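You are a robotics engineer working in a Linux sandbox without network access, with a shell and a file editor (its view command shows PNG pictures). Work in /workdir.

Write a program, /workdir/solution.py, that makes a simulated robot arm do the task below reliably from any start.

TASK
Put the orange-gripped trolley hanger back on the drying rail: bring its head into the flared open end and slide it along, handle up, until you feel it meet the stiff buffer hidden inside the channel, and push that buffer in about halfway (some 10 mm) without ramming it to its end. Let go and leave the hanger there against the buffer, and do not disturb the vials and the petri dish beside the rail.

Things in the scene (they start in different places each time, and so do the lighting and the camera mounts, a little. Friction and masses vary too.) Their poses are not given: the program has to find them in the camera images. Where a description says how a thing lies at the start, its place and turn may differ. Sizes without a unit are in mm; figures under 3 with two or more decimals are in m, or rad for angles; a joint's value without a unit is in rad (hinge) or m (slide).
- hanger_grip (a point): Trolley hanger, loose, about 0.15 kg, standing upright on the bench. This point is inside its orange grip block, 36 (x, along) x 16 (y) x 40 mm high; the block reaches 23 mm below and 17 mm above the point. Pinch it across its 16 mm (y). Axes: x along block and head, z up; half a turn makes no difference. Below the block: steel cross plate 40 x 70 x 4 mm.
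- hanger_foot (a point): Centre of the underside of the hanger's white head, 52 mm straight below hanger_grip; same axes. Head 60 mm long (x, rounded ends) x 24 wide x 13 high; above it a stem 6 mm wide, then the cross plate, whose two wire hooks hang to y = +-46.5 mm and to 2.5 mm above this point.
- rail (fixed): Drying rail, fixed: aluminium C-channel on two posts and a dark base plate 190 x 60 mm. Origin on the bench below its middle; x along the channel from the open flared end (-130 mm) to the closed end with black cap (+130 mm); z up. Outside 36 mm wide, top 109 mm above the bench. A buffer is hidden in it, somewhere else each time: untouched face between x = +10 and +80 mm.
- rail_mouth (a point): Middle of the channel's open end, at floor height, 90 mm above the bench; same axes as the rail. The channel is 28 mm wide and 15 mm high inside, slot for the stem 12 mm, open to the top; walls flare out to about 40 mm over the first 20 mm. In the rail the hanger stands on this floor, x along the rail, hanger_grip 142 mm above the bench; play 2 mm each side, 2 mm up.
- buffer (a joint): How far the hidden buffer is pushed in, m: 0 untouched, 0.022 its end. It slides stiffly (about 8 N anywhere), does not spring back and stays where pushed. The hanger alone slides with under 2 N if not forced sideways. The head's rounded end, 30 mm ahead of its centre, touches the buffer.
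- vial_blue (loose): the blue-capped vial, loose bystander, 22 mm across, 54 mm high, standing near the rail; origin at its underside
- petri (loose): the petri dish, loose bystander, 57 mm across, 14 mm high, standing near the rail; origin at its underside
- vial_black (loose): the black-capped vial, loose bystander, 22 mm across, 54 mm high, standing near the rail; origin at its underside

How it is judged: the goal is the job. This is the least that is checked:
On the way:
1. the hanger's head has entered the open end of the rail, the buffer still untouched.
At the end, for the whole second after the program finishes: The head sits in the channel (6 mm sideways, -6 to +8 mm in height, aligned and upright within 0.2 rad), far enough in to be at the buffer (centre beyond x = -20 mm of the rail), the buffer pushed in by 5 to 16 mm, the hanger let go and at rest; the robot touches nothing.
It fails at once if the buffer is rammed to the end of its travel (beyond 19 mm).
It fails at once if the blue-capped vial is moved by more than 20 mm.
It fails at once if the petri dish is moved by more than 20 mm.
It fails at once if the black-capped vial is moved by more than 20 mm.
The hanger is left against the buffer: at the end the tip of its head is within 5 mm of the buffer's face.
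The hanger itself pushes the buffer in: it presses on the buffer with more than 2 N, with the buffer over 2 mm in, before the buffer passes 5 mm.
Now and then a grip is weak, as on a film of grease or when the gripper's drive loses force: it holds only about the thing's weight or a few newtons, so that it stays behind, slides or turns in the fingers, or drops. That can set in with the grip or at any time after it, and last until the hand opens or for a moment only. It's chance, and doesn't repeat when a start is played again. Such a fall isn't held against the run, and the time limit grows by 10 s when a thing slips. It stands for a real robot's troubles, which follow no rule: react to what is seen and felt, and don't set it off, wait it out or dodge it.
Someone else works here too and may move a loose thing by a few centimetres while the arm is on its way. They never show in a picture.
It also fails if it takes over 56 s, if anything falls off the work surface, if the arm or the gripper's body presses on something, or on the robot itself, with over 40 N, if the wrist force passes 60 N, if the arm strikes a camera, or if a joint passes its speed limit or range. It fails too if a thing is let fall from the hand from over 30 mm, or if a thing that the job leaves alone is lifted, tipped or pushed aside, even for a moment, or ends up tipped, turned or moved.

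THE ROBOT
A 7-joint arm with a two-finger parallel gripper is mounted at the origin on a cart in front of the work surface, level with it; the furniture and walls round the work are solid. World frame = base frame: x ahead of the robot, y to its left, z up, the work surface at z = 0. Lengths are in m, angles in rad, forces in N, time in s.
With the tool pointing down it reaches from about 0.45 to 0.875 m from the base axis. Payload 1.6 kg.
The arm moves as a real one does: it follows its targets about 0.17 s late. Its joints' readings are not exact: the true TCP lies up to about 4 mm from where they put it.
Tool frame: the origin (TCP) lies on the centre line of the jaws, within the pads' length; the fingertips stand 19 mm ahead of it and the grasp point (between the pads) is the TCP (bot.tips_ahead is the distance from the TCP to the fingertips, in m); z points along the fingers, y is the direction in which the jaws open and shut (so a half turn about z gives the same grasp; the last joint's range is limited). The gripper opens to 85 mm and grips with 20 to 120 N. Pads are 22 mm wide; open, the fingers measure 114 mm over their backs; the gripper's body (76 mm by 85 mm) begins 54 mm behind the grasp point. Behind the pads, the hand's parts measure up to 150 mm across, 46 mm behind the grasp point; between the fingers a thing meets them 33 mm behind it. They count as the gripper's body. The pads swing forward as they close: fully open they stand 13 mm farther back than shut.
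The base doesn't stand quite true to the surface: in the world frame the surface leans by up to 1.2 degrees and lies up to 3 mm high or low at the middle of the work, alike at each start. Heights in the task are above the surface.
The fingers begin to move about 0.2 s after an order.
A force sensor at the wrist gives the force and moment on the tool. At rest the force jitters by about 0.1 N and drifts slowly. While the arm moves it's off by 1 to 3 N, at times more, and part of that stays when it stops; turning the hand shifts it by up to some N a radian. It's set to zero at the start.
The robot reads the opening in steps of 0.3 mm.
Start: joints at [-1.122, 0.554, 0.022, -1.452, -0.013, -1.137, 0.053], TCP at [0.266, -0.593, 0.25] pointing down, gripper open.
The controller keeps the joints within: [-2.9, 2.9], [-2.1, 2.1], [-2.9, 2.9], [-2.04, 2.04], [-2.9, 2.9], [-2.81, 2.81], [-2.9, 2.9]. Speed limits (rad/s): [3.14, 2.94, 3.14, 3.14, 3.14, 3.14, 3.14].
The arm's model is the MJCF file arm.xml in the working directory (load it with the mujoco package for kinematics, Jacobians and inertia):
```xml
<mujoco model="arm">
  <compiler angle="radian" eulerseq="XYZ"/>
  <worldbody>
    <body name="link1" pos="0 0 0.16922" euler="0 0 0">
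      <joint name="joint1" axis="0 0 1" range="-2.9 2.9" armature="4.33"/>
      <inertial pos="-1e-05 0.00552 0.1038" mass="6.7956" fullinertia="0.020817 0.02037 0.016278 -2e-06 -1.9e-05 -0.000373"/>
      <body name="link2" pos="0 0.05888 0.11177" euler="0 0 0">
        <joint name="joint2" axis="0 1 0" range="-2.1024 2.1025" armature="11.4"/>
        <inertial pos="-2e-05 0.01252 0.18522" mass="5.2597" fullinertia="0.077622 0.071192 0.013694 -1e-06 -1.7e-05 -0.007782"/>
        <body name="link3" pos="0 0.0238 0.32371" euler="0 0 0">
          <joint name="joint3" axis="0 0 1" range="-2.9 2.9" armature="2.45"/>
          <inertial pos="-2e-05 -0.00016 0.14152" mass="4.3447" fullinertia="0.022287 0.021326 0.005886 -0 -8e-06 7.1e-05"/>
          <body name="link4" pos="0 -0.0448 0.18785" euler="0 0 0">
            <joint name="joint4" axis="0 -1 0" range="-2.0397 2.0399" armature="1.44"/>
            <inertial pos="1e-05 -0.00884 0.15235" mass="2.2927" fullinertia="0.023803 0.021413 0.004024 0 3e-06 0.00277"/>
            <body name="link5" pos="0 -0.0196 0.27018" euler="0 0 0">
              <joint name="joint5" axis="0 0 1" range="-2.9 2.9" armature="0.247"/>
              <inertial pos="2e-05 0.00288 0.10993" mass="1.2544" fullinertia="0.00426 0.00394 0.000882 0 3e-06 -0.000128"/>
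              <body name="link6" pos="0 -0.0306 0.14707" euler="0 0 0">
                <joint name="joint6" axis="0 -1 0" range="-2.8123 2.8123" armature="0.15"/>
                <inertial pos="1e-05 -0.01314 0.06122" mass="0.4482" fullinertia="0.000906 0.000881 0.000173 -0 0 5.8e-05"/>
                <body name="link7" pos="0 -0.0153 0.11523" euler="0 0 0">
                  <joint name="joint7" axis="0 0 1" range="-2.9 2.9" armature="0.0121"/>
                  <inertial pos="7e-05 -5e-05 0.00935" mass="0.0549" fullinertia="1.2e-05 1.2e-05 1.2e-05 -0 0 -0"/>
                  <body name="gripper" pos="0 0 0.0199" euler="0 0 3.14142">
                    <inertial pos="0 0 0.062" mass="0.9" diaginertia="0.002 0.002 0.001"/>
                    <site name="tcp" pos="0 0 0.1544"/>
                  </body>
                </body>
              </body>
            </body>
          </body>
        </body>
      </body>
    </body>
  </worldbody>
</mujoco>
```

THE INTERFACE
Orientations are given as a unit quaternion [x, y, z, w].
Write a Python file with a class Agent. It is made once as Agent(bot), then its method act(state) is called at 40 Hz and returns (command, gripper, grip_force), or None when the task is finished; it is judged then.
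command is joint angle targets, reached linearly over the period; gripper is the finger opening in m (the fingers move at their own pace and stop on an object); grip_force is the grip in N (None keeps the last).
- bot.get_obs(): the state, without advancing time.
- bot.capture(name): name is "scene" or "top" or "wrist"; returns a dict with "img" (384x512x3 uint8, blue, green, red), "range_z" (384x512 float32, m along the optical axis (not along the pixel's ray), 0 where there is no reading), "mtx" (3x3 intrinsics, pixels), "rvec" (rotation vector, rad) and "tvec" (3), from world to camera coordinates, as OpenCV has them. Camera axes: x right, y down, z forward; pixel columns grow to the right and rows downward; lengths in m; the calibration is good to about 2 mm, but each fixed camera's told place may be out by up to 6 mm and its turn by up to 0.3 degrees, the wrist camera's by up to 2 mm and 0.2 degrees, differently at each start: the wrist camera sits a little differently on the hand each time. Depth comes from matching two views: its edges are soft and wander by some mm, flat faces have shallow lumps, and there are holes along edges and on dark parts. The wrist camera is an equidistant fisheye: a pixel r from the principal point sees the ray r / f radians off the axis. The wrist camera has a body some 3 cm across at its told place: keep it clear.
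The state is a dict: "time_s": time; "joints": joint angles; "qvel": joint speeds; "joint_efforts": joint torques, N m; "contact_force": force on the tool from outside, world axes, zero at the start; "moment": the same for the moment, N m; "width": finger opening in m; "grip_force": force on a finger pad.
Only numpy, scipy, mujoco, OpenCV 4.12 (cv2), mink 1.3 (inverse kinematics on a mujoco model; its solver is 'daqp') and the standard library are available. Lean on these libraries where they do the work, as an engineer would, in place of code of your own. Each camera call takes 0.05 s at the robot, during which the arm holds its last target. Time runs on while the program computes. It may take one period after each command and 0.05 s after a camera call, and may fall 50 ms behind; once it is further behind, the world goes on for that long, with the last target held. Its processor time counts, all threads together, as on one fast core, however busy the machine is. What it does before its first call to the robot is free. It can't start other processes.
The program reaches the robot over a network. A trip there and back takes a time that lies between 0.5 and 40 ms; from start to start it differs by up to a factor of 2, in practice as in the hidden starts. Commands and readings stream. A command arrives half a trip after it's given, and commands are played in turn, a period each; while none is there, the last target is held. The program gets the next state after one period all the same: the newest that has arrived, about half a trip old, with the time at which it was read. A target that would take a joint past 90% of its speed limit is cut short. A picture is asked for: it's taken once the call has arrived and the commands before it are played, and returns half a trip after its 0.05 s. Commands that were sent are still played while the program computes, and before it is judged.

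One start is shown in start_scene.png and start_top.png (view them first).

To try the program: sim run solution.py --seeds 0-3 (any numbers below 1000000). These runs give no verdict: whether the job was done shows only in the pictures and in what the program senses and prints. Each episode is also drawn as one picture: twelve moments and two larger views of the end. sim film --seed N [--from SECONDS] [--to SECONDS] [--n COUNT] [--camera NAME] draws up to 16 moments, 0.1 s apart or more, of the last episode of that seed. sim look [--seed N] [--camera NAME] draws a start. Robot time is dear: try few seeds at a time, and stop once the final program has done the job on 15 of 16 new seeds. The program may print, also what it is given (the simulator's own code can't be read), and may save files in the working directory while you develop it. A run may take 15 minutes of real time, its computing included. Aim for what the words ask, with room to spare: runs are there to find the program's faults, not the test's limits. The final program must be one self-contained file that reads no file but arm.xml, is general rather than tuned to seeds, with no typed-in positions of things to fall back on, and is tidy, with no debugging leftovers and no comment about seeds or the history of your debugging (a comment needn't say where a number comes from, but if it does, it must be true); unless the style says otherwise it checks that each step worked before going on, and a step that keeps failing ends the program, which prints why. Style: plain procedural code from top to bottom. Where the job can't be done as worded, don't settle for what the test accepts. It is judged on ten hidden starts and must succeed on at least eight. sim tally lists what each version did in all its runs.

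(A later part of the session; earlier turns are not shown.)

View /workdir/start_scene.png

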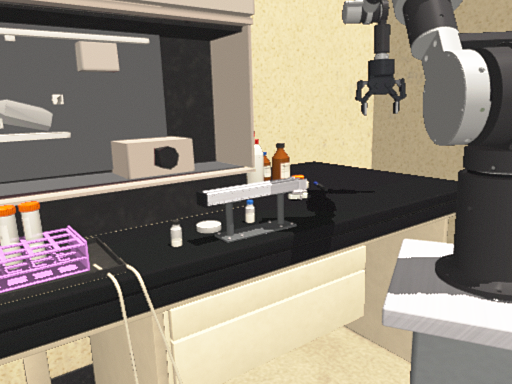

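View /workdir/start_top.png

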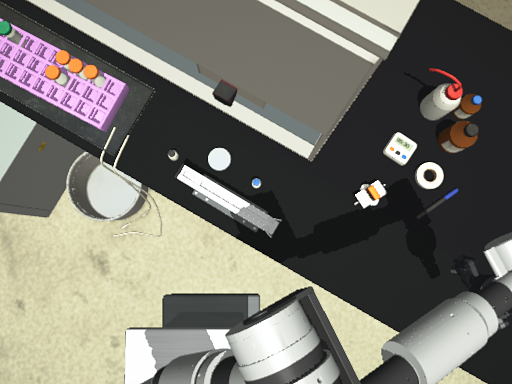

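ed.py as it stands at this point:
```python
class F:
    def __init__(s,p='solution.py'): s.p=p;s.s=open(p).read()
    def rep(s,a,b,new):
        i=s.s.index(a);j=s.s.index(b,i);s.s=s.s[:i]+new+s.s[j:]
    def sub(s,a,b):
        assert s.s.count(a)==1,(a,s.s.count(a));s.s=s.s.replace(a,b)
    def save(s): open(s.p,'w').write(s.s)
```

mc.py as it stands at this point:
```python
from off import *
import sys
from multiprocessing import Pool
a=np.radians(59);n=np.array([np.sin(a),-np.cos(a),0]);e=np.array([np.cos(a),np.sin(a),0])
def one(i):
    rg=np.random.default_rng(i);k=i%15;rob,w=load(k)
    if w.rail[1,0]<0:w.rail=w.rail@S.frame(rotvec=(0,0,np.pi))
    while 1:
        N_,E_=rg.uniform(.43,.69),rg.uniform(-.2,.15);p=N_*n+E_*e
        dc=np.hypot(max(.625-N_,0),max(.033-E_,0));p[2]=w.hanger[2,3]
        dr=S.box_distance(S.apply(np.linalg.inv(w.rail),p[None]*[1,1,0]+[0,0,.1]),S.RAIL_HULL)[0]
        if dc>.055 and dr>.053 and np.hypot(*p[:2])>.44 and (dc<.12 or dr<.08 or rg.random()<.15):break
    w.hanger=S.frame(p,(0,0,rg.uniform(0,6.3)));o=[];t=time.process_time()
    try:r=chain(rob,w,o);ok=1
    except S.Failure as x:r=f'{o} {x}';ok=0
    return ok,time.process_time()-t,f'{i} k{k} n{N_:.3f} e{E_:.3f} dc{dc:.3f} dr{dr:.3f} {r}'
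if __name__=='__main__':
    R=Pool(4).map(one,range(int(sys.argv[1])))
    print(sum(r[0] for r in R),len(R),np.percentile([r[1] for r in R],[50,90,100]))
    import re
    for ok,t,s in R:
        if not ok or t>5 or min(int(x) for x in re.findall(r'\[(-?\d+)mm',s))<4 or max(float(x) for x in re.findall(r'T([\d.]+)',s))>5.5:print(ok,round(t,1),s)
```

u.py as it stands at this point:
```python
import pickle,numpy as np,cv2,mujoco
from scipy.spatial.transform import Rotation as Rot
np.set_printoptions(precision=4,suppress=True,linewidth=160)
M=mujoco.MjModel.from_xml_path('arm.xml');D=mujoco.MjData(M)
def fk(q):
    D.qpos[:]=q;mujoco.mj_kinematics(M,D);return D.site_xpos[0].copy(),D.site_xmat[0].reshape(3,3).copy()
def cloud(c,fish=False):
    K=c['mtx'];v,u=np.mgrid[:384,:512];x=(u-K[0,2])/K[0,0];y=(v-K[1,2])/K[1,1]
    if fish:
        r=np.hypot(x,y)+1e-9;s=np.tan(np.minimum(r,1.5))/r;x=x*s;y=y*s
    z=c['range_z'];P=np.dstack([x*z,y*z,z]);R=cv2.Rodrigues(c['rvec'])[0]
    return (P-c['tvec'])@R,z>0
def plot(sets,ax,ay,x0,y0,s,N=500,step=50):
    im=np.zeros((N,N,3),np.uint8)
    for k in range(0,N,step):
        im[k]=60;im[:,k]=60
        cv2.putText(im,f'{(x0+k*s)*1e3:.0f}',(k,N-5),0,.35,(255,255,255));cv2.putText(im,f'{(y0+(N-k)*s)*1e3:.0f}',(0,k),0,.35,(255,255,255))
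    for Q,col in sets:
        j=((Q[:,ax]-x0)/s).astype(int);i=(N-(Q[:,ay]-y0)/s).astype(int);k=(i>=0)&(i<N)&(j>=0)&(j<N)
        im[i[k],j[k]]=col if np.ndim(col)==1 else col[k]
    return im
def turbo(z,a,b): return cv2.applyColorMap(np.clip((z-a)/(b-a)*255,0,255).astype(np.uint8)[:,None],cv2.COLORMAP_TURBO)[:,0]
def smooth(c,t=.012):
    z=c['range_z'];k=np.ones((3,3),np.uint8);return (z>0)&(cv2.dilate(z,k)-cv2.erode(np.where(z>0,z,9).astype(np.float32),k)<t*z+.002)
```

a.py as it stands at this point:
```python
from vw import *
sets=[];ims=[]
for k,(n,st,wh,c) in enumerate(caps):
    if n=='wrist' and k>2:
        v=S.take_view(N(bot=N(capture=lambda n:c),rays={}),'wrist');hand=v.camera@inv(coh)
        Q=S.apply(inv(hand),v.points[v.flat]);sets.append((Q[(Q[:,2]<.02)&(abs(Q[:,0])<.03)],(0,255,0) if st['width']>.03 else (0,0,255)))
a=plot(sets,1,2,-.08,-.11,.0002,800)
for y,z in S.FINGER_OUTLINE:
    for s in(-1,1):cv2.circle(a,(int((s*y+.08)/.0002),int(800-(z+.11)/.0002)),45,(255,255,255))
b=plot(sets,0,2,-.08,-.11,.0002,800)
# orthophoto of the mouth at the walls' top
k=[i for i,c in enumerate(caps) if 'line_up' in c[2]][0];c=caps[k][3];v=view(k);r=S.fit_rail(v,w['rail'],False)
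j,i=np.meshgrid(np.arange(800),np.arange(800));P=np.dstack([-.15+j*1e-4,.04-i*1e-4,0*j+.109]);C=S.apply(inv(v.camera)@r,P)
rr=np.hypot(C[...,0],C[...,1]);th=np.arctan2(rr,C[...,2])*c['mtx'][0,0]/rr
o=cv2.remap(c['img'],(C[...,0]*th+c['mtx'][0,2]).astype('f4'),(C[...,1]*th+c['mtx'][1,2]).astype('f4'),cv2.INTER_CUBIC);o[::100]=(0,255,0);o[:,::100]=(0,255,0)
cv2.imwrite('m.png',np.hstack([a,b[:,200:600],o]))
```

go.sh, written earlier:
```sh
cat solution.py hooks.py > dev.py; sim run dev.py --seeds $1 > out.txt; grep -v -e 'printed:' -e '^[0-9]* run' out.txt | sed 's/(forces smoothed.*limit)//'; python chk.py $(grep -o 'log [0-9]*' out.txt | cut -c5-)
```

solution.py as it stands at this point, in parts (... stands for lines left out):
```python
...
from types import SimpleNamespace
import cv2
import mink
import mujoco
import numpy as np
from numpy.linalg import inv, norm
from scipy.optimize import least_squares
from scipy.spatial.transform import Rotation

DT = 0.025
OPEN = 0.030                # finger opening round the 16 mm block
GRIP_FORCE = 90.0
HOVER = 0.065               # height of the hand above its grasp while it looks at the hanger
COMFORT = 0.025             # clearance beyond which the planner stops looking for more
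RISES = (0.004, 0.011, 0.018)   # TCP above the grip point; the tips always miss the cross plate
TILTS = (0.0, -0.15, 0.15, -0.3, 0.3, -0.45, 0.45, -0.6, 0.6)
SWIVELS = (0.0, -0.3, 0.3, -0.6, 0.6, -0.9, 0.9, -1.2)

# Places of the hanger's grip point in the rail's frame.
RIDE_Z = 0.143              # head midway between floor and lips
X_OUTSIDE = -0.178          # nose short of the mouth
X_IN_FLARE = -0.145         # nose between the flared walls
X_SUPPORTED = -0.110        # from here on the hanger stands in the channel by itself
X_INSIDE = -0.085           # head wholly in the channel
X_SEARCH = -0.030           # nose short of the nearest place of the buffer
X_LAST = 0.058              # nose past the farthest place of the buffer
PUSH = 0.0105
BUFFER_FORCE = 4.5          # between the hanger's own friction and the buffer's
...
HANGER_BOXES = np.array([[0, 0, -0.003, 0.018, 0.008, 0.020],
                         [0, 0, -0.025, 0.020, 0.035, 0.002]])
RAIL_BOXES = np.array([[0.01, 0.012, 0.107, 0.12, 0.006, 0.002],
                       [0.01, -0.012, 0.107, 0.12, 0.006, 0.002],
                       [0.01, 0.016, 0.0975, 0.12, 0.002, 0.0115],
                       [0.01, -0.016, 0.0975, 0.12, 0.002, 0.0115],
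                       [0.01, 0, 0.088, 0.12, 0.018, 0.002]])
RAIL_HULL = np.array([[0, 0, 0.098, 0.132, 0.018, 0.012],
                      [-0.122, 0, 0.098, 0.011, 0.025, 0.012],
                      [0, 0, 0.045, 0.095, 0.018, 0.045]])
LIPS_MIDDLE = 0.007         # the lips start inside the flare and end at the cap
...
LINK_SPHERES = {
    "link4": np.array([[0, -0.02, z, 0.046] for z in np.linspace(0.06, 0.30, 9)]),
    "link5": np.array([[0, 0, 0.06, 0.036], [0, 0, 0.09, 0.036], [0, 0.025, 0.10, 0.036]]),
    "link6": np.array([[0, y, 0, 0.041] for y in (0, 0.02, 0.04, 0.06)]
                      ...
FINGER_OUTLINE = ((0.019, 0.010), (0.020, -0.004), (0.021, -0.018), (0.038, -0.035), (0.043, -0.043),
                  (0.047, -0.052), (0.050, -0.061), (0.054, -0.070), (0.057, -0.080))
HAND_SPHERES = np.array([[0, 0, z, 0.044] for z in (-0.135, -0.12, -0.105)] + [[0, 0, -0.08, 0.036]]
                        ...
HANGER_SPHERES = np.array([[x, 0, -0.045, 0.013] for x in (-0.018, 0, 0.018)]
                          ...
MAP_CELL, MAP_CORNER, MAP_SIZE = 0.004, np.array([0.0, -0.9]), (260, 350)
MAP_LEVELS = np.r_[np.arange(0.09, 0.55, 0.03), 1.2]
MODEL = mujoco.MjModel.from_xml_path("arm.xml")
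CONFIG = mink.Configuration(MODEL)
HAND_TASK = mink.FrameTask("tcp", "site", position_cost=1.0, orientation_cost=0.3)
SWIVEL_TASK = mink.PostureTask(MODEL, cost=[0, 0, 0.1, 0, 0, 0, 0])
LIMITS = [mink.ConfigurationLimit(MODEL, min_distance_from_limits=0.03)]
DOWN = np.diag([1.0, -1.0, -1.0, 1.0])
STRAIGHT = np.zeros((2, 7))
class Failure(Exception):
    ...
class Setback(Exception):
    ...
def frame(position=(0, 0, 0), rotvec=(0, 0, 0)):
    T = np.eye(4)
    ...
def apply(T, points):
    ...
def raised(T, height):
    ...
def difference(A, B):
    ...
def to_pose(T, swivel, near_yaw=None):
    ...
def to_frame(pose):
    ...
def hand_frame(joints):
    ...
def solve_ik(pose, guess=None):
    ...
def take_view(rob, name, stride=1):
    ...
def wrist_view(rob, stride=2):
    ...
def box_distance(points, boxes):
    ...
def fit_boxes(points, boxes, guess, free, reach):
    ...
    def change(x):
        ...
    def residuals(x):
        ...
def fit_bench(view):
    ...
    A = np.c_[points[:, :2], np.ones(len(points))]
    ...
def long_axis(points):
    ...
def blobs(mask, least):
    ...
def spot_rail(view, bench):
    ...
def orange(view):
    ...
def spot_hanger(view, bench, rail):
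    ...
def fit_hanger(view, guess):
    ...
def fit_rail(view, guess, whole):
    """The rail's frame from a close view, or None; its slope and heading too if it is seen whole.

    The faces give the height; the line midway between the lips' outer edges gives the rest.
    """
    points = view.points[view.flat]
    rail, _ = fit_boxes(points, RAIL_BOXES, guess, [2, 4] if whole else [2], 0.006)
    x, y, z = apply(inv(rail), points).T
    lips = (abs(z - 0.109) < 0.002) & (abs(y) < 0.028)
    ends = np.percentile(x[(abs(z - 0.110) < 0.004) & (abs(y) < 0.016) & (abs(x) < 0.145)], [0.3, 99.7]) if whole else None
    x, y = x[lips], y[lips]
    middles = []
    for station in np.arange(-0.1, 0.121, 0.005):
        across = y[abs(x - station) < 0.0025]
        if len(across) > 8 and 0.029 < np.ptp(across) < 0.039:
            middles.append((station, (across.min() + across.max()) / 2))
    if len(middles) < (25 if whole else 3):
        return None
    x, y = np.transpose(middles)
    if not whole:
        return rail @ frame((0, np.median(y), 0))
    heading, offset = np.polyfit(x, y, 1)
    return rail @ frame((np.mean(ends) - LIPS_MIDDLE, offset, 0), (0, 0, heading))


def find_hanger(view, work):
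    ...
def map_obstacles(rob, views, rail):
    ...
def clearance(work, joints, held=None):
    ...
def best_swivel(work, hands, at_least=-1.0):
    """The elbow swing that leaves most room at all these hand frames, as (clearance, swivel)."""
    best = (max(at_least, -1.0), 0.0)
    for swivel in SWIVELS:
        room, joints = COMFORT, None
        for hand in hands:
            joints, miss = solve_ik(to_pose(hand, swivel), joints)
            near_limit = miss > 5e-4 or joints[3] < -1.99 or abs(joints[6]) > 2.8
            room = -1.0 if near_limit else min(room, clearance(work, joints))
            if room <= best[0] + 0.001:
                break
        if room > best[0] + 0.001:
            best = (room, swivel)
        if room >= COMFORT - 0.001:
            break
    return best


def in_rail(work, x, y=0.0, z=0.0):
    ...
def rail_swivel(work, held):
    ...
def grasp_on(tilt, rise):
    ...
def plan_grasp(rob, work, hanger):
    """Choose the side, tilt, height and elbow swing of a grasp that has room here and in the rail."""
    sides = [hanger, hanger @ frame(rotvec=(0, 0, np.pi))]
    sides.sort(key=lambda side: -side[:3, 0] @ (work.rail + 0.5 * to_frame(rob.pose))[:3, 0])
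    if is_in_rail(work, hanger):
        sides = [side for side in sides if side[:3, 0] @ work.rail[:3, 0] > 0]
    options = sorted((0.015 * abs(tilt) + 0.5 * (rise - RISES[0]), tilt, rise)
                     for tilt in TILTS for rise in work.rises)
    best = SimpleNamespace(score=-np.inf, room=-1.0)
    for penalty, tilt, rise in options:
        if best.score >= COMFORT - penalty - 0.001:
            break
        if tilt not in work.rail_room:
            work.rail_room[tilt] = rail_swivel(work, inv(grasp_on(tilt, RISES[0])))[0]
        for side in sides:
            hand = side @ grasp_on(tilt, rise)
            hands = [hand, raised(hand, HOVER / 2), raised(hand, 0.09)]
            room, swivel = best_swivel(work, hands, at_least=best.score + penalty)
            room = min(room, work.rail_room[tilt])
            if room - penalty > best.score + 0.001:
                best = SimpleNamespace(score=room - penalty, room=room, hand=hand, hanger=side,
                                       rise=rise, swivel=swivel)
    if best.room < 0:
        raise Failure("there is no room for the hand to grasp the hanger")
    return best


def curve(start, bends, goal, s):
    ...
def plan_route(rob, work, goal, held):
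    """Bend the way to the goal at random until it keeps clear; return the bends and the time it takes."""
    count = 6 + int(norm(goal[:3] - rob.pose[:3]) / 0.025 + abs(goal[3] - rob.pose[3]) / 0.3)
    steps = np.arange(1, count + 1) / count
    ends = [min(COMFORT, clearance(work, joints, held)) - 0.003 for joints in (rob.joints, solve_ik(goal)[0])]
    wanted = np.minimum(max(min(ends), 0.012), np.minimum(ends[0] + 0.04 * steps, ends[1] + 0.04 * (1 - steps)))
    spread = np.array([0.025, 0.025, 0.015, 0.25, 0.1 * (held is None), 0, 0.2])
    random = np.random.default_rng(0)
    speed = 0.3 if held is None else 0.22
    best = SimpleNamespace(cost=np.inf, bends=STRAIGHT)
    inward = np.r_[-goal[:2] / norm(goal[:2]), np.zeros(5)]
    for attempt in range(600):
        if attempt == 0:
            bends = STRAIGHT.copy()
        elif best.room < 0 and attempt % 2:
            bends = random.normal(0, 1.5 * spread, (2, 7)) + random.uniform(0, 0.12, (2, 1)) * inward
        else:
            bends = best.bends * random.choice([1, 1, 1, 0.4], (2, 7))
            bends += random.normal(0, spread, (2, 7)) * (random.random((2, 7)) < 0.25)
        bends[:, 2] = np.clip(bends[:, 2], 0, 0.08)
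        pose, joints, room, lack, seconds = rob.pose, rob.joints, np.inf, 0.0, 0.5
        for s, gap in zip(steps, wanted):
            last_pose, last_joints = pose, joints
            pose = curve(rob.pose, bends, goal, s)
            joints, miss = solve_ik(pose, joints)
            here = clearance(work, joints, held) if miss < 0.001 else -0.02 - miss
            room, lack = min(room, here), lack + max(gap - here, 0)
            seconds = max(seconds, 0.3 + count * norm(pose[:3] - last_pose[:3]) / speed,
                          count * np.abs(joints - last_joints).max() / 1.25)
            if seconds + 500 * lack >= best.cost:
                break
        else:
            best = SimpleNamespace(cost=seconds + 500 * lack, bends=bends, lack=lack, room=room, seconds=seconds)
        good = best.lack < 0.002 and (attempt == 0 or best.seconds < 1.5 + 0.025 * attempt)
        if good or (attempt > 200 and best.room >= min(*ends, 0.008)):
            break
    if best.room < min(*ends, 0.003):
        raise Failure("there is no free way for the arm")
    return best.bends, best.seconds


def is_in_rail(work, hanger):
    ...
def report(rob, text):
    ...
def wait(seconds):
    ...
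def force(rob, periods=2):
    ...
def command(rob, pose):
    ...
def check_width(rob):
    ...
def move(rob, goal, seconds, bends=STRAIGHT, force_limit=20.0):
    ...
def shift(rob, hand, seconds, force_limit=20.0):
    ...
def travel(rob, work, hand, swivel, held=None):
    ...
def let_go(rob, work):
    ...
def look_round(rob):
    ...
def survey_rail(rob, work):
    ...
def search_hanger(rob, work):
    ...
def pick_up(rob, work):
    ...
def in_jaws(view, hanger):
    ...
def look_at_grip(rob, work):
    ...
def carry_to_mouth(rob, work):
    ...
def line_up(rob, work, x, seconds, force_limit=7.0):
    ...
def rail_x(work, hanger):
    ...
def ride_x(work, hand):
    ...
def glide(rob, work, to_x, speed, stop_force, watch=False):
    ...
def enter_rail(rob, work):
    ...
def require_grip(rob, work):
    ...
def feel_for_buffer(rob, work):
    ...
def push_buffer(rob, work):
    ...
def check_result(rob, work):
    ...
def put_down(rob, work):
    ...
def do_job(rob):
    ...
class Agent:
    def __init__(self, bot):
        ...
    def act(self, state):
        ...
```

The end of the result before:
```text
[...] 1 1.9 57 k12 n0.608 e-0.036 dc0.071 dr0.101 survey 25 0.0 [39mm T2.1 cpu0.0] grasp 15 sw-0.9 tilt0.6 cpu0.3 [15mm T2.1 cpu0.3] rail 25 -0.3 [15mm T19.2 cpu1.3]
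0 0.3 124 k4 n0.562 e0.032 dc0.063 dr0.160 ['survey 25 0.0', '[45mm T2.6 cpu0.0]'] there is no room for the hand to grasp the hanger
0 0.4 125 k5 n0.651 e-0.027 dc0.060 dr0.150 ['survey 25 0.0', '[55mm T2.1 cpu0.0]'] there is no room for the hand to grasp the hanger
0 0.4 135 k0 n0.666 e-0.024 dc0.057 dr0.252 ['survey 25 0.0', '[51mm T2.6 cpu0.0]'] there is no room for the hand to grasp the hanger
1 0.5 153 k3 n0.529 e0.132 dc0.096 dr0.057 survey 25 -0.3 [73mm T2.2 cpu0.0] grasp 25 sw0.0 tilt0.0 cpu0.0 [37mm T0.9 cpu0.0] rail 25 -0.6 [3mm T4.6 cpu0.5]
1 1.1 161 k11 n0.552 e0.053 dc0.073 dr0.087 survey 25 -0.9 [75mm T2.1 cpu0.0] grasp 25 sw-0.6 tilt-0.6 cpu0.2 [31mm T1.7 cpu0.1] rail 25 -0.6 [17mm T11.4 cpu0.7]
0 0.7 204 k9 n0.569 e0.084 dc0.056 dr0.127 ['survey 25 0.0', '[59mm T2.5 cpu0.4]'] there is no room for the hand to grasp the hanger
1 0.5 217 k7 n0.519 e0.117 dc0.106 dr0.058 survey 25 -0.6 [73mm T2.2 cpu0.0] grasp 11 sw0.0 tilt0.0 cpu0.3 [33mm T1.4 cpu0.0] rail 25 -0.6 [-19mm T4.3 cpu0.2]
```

```bash
cd /workdir; python - <<'E'
from ed import F
f=F()
f.sub("joints[3] < -1.99 or abs(joints[6]) > 2.8","joints[3] < -1.99 or joints[5] > -0.3 or abs(joints[6]) > 2.8")
f.sub("-0.9, 0.9, -1.2)","-0.9, 0.9, -1.2, 1.2)")
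f.sub("-0.6, 0.6)\n","-0.6, 0.6, -0.75, 0.75)\n")
f.sub("    if best.room < 0:\n","    if best.room < -0.004:     # the map's cells and the spheres both err on the safe side\n")
f.sub("""    steps = np.arange(1, count + 1) / count
""","""    count *= 1 if held is None else 2
    steps = np.arange(1, count + 1) / count
""")
f.sub("if best.room < min(*ends, 0.003):","if best.room < min(*ends, 0.004):")
f.rep("    ends = np.percentile(x[(abs(z - 0.110)","    middles = []","""    lengthwise = x[(abs(z - 0.110) < 0.004) & (abs(y) < 0.016) & (abs(x) < 0.145)]
    x, y = x[lips], y[lips]
""")
f.sub("    return rail @ frame((np.mean(ends) - LIPS_MIDDLE,","    return rail @ frame((np.percentile(lengthwise, [0.3, 99.7]).mean() - LIPS_MIDDLE,")
f.save()
E
cat >> hooks.py <<'E'
_pg=plan_grasp
def plan_grasp(rob,work,hanger):
    g=_pg(rob,work,hanger)
    if g.room<.018: print('   tight',round(g.room*1e3),g.rise,g.swivel,round(to_pose(g.hand,0)[4],2),((inv(work.rail)@hanger)[:3,3]*1e3).round())
    return g
E
export OMP_NUM_THREADS=1 OPENBLAS_NUM_THREADS=1; python mc.py 240; sh go.sh 11; sh go.sh 23; sh go.sh 100-105
```

```text
236 240 [0.5096 1.4221 3.2088]
1 1.6 68 k8 n0.556 e0.097 dc0.069 dr0.078 survey 25 -0.6 [74mm T2.0 cpu0.0] grasp 5 sw0.0 tilt0.0 cpu0.4 [29mm T1.3 cpu0.0] rail 25 -0.3 [2mm T4.1 cpu1.1]
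1 0.9 124 k4 n0.562 e0.032 dc0.063 dr0.160 survey 25 0.0 [45mm T2.6 cpu0.0] grasp -1 sw0.0 tilt-0.1 cpu0.5 [1mm T1.4 cpu0.0] rail 25 0.0 [-1mm T2.6 cpu0.3]
0 0.5 125 k5 n0.651 e-0.027 dc0.060 dr0.150 ['survey 25 0.0', '[55mm T2.1 cpu0.0]'] there is no room for the hand to grasp the hanger
0 0.5 135 k0 n0.666 e-0.024 dc0.057 dr0.252 ['survey 25 0.0', '[51mm T2.6 cpu0.0]'] there is no room for the hand to grasp the hanger
0 1.6 153 k3 n0.529 e0.132 dc0.096 dr0.057 ['survey 25 -0.3', '[73mm T2.2 cpu0.0]', 'grasp 25 sw0.0 tilt0.0 cpu0.0', '[37mm T0.9 cpu0.0]'] there is no free way for the arm
1 1.6 161 k11 n0.552 e0.053 dc0.073 dr0.087 survey 25 -0.9 [75mm T2.1 cpu0.0] grasp 25 sw-0.6 tilt-0.6 cpu0.2 [31mm T1.7 cpu0.1] rail 25 -0.6 [13mm T14.0 cpu1.2]
0 0.8 204 k9 n0.569 e0.084 dc0.056 dr0.127 ['survey 25 0.0', '[59mm T2.5 cpu0.3]'] there is no room for the hand to grasp the hanger
1 1.0 217 k7 n0.519 e0.117 dc0.106 dr0.058 survey 25 -0.6 [73mm T2.2 cpu0.0] grasp 11 sw0.0 tilt0.0 cpu0.4 [33mm T1.4 cpu0.0] rail 25 -0.6 [8mm T5.8 cpu0.5]
seed 11: ran (23.43 s, 0.71 s of it while the program computed)
  peaks : {'wrist_N': 18.79, 'joint_speed': 0.63}
       tight 17 0.018 -0.6 -0.01 [-195.   23.   49.]
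       tight 9 0.018 -0.6 -0.01 [-190.   17.   52.]
      8.5 s: grasped the hanger
     15.0 s: the head is in the channel
     18.2 s: met the buffer with the hanger at x = -13.9 mm
     22.0 s: done: the hanger stands 9.1 mm past its first touch of the buffer
    log 15286
seed 11 drawn, picture: /workdir/pics/film_32_11.png
15286 before [(16, 39), (63, 75), (125, 128), (135, 137)] after [(13, 48), (63, 73), (124, 125), (134, 135)] hanger [ -4.9   0.4 142.1] tilt -0.0
     {'ente': ([-0.9, -0.6, -0.8], [0.5, 1.0, 0.8]), 'feel': ([-7.1, -0.9, -0.3], [0.4, 0.8, 1.7]), 'push': ([-8.9, -1.4, -1.8], [-3.2, 0.5, 2.2])}
seed 23: ran (20.53 s, 6.13 s of it while the program computed)
  peaks : {'wrist_N': 8.49, 'joint_speed': 0.61}; upsets: ['hanger was moved 27 mm at 6.9 s']
     12.3 s: grasped the hanger
     14.1 s: giving up: there is no free way for the arm
    log 18504
seed 23 drawn, picture: /workdir/pics/film_33_23.png
18504 before [] after [] hanger [362.2 242.2 141.9] tilt -0.32
     {}
seed 100: stopped at 56.00 s: out of time (56.0 s, 8.31 s of it while the program computed)
  peaks : {'wrist_N': 17.93, 'joint_speed': 0.56}
      9.1 s: grasped the hanger
     20.2 s: the head caught at the mouth
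     22.5 s: the head caught at the mouth
     24.8 s: the head caught at the mouth
     25.8 s: the head doesn't go into the channel
     42.5 s: grasped the hanger
     53.3 s: the head caught at the mouth
     55.6 s: the head caught at the mouth
seed 101: ran (29.09 s, 0.47 s of it while the program computed)
  peaks : {'wrist_N': 16.63, 'joint_speed': 0.63}
      7.8 s: grasped the hanger
      8.4 s: the hanger slipped by 11.4 mm and 0.01 rad
      8.4 s: the grip is too weak to lift the hanger
     13.9 s: grasped the hanger
     20.1 s: the head is in the channel
     23.9 s: met the buffer with the hanger at x = -4.6 mm
     27.6 s: done: the hanger stands 9.5 mm past its first touch of the buffer
    log 17257
seed 102: ran (35.32 s, 0.79 s of it while the program computed)
  peaks : {'wrist_N': 15.91, 'joint_speed': 0.69}; upsets: ['hanger was moved 26 mm at 4.6 s']
      6.2 s: searching for the hanger
     18.3 s: grasped the hanger
     24.5 s: the head is in the channel
     30.1 s: met the buffer with the hanger at x = 25.0 mm
     33.9 s: done: the hanger stands 9.2 mm past its first touch of the buffer
    log 11516
seed 103: ran (37.41 s, 0.29 s of it while the program computed)
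  peaks : {'wrist_N': 8.39, 'joint_speed': 0.68}; upsets: ['hanger was moved 18 mm at 1.3 s']
      6.3 s: searching for the hanger
     10.7 s: grasped the hanger
     11.3 s: the hanger slipped by 11.7 mm and 0.00 rad
     11.3 s: the grip is too weak to lift the hanger
     16.8 s: grasped the hanger
     26.1 s: the head is in the channel
     32.2 s: met the buffer with the hanger at x = 36.0 mm
     35.9 s: done: the hanger stands 9.9 mm past its first touch of the buffer
    log 15394
seed 104: ran (24.24 s, 0.35 s of it while the program computed)
  peaks : {'wrist_N': 17.07, 'joint_speed': 0.64}
      8.8 s: grasped the hanger
     15.2 s: the head is in the channel
     19.2 s: met the buffer with the hanger at x = 1.1 mm
     22.9 s: done: the hanger stands 9.2 mm past its first touch of the buffer
    log 13524
seed 105: ran (24.88 s, 0.19 s of it while the program computed)
  peaks : {'wrist_N': 13.03, 'joint_speed': 0.58}; upsets: ['hanger was moved 29 mm at 4.4 s']
      8.8 s: grasped the hanger
     15.4 s: the head is in the channel
     19.8 s: met the buffer with the hanger at x = 5.8 mm
     23.5 s: done: the hanger stands 9.5 mm past its first touch of the buffer
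    log 11195
seed 100 drawn, picture: /workdir/pics/film_39_100.png
seed 101 drawn, picture: /workdir/pics/film_39_101.png
seed 102 drawn, picture: /workdir/pics/film_39_102.png
seed 103 drawn, picture: /workdir/pics/film_39_103.png
seed 104 drawn, picture: /workdir/pics/film_39_104.png
seed 105 drawn, picture: /workdir/pics/film_39_105.png
17257 before [(26, 49), (72, 85), (124, 126), (135, 136)] after [(22, 58), (72, 82), (124, 126), (132, 133)] hanger [  5.    0.8 142.1] tilt 0.0
     {'ente': ([-1.2, -0.6, -1.0], [0.2, 0.7, 0.5]), 'feel': ([-7.0, -1.1, -0.9], [0.3, 1.1, 1.4]), 'push': ([-8.9, -1.2, 0.1], [-6.2, -0.3, 1.6])}
11516 before [(53, 77), (100, 112), (125, 127), (134, 138)] after [(52, 86), (101, 112), (125, 127), (132, 135)] hanger [ 34.2   0.  142.1] tilt 0.01
     {'ente': ([-0.9, -0.8, -0.9], [0.5, 0.6, 0.2]), 'feel': ([-8.4, -0.7, -1.0], [0.4, 0.8, 1.7]), 'push': ([-9.1, -2.2, -1.8], [-1.8, 0.4, 1.3])}
15394 before [(66, 89), (111, 127), (133, 136)] after [(63, 98), (113, 122), (125, 126), (132, 134)] hanger [ 45.9  -0.6 142.2] tilt -0.01
     {'ente': ([-1.3, -0.6, -0.4], [0.8, 0.8, 0.7]), 'feel': ([-8.3, -0.8, -0.8], [0.7, 0.9, 2.1]), 'push': ([-8.6, -2.1, -0.2], [-1.4, -0.1, 2.1])}
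13524 before [(32, 55), (78, 90), (124, 126), (134, 137)] after [(28, 63), (77, 89), (123, 125), (132, 133)] hanger [ 10.2  -0.1 142.1] tilt -0.0
     {'ente': ([-0.9, -1.0, -0.6], [0.5, 0.8, 0.6]), 'feel': ([-8.5, -1.8, -0.7], [0.5, 0.6, 1.4]), 'push': ([-8.8, -2.1, -0.2], [-5.8, -1.1, 1.6])}
11195 before [(33, 55), (79, 91), (124, 126), (136, 137)] after [(33, 68), (82, 93), (127, 129), (134, 135)] hanger [ 15.3  -0.6 142.2] tilt 0.0
     {'ente': ([-1.2, -0.4, -0.8], [0.2, 0.9, 0.8]), 'feel': ([-9.0, -1.0, -0.7], [0.3, 0.8, 2.5]), 'push': ([-9.1, -1.3, 0.2], [-5.6, -0.4, 2.3])}
```

```bash
cd /workdir; cat > a.py <<'E'
from u import *
import glob,solution as S
from types import SimpleNamespace as N
inv=np.linalg.inv;ims=[]
for p in sorted(glob.glob('d/r*.pk')):
    log,caps,w=pickle.load(open(p,'rb'))
    coh=inv(S.hand_frame(log[0][0]['joints']))@inv(S.frame(caps[0][3]['tvec'],caps[0][3]['rvec']))
    def view(k):
        n,st,wh,c=caps[k];return S.wrist_view(N(bot=N(capture=lambda n:c,tips_ahead=.019),rays={},state=st,camera_on_hand=coh),1)
    v=view(3);r=S.fit_rail(v,S.spot_rail(v,S.fit_bench(v)),True)
    x,y,z=S.apply(inv(r),v.points[v.valid]).T;V=v.img[v.valid].max(1);fl=v.flat[v.valid]
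    top=(abs(z-.110)<.004)&(abs(y)<.016)&(abs(x)<.145)
    o=[]
    for s in(-1,1):
        e=s*x>.115;o+=[(int((e&(abs(y)<.004)&(z>.104)&(z<.12)&(s*x<.145)).sum()),int((e&top&(V<70)).sum()))]
    fl_=(abs(y)<.004)&(z>.082)&(z<.093)&fl
    print(p,r[1,0].round(2),o,(np.percentile(x[top&fl],[.3,99.7])*1e3).round(1),(np.percentile(x[top&(V>70)],[.3,99.7])*1e3).round(1),(x[fl_].min()*1e3).round(1))
    if p[3:8] in('11516','15394'):
        for k in(4,5,6,7):
            ims.append(caps[k][3]['img']);print(caps[k][2],caps[k][1]['time_s'])
cv2.imwrite('m.png',np.vstack([np.hstack(ims[:4]),np.hstack(ims[4:])]))
E
python a.py
```

View /workdir/m.png

```text
d/r11195.pk 0.91 [(0, 0), (115, 281)] [-116.   130.1] [-117.7  128.1] -129.8
d/r11516.pk 0.88 [(0, 0), (77, 237)] [-116.3  130.3] [-118.2  128.2] -131.0
['take_view', 'wrist_view', 'pick_up', 'do_job'] 6.1917
['take_view', 'wrist_view', 'search_hanger', 'pick_up'] 7.0583
['take_view', 'search_hanger', 'pick_up', 'do_job'] 7.0583
['take_view', 'wrist_view', 'search_hanger', 'pick_up'] 10.25
d/r13215.pk 0.88 [(0, 0), (96, 287)] [-115.7  129.8] [-117.3  125.5] -129.6
d/r13340.pk 0.91 [(0, 0), (113, 335)] [-116.3  130.4] [-117.9  125.6] -131.5
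d/r13469.pk 0.85 [(0, 0), (92, 97)] [-116.4  130. ] [-117.7  132.4] -130.0
Traceback (most recent call last):
ValueError: not enough values to unpack (expected 2, got 0)

During handling of the above exception, another exception occurred:

Traceback (most recent call last):
  File "/workdir/a.py", line 10, in <module>
    v=view(3);r=S.fit_rail(v,S.spot_rail(v,S.fit_bench(v)),True)
                ~~~~~~~~~~^^^^^^^^^^^^^^^^^^^^^^^^^^^^^^^^^^^^^^
  File "/workdir/solution.py", line 302, in fit_rail
    rail, _ = fit_boxes(points, RAIL_BOXES, guess, [2, 4] if whole else [2], 0.006)
              ~~~~~~~~~^^^^^^^^^^^^^^^^^^^^^^^^^^^^^^^^^^^^^^^^^^^^^^^^^^^^^^^^^^^^
  File "/workdir/solution.py", line 192, in fit_boxes
    local = apply(inv(guess), points)
                  ~~~^^^^^^^
numpy.linalg.LinAlgError: 0-dimensional array given. Array must be at least two-dimensional
```

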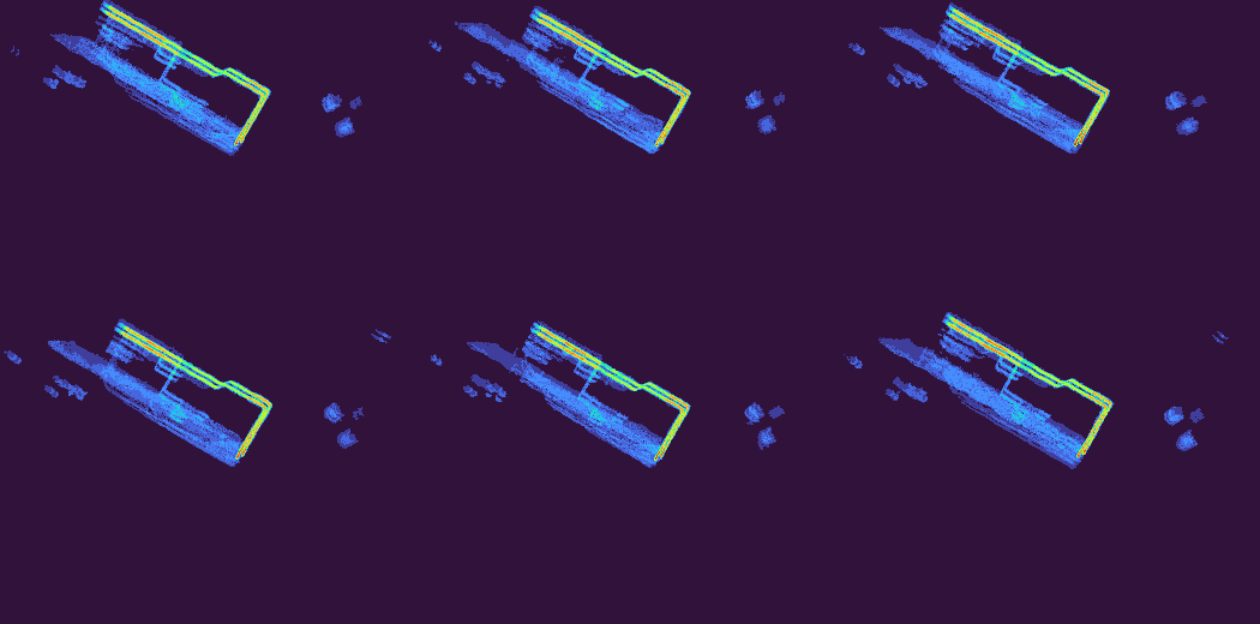

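```bash
cd /workdir; python - <<'E'
from ed import F
f=F('a.py')
f.sub("v=view(3);r=S.fit_rail(v,S.spot_rail(v,S.fit_bench(v)),True)","""v=view(3);b=S.fit_bench(v);r=S.spot_rail(v,b)
    if r is None:
        P=S.apply(inv(b),v.points);lv=v.valid&(P[...,2]>.078)&(P[...,2]<.125);print(p,'NONE',b[:3,2:],[S.long_axis(P[x&lv])[2:] for x in S.blobs(lv,400)]);ex=[v.img,np.dstack([lv*255]*3).astype('u1')];continue
    r=S.fit_rail(v,r,True)""")
f.sub("np.hstack(ims[4:])]","np.hstack(ims[4:]),np.hstack(ex+ex)]")
f.save()
E
python a.py
```

View /workdir/m.png

```text
d/r11195.pk 0.91 [(0, 0), (115, 281)] [-116.   130.1] [-117.7  128.1] -129.8
d/r11516.pk 0.88 [(0, 0), (77, 237)] [-116.3  130.3] [-118.2  128.2] -131.0
['take_view', 'wrist_view', 'pick_up', 'do_job'] 6.1917
['take_view', 'wrist_view', 'search_hanger', 'pick_up'] 7.0583
['take_view', 'search_hanger', 'pick_up', 'do_job'] 7.0583
['take_view', 'wrist_view', 'search_hanger', 'pick_up'] 10.25
d/r13215.pk 0.88 [(0, 0), (96, 287)] [-115.7  129.8] [-117.3  125.5] -129.6
d/r13340.pk 0.91 [(0, 0), (113, 335)] [-116.3  130.4] [-117.9  125.6] -131.5
d/r13469.pk 0.85 [(0, 0), (92, 97)] [-116.4  130. ] [-117.7  132.4] -130.0
d/r13524.pk NONE [[-0.0178  0.    ]
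 [-0.0028  0.    ]
 [ 0.9998 -0.0017]] [(0.3024468719959259, 0.04913710802793503)]
d/r13857.pk 0.84 [(0, 0), (120, 308)] [-115.6  129.5] [-117.4  125. ] -128.9
d/r14409.pk 0.92 [(0, 0), (89, 186)] [-116.3  130.3] [-118.3  129.3] -130.4
d/r14571.pk 0.96 [(0, 0), (98, 289)] [-115.9  129.9] [-118.2  125.3] -132.0
d/r15286.pk 0.84 [(0, 0), (88, 252)] [-116.5  130.1] [-118.2  126. ] -130.9
d/r15394.pk NONE [[-0.0152  0.    ]
 [-0.0016  0.    ]
 [ 0.9999 -0.001 ]] [(0.30491140484809875, 0.05259008705615997)]
d/r15468.pk 0.93 [(0, 0), (94, 156)] [-116.4  130.4] [-118.2  129.9] -130.7
d/r15815.pk 0.96 [(0, 0), (96, 167)] [-116.4  130.5] [-117.9  130. ] -129.9
d/r16766.pk 0.86 [(0, 0), (109, 306)] [-115.4  129.4] [-117.1  125.2] -131.1
d/r17257.pk 0.92 [(0, 0), (104, 287)] [-116.   129.8] [-117.7  125.3] -130.5
d/r18504.pk NONE [[-0.0145  0.    ]
 [-0.007   0.    ]
 [ 0.9999  0.0008]] [(0.30053383111953735, 0.05001595988869667)]
Traceback (most recent call last):
  File "/workdir/a.py", line 24, in <module>
    cv2.imwrite('m.png',np.vstack([np.hstack(ims[:4]),np.hstack(ims[4:]),np.hstack(ex+ex)]))
                                                      ~~~~~~~~~^^^^^^^^^
ValueError: need at least one array to concatenate
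```

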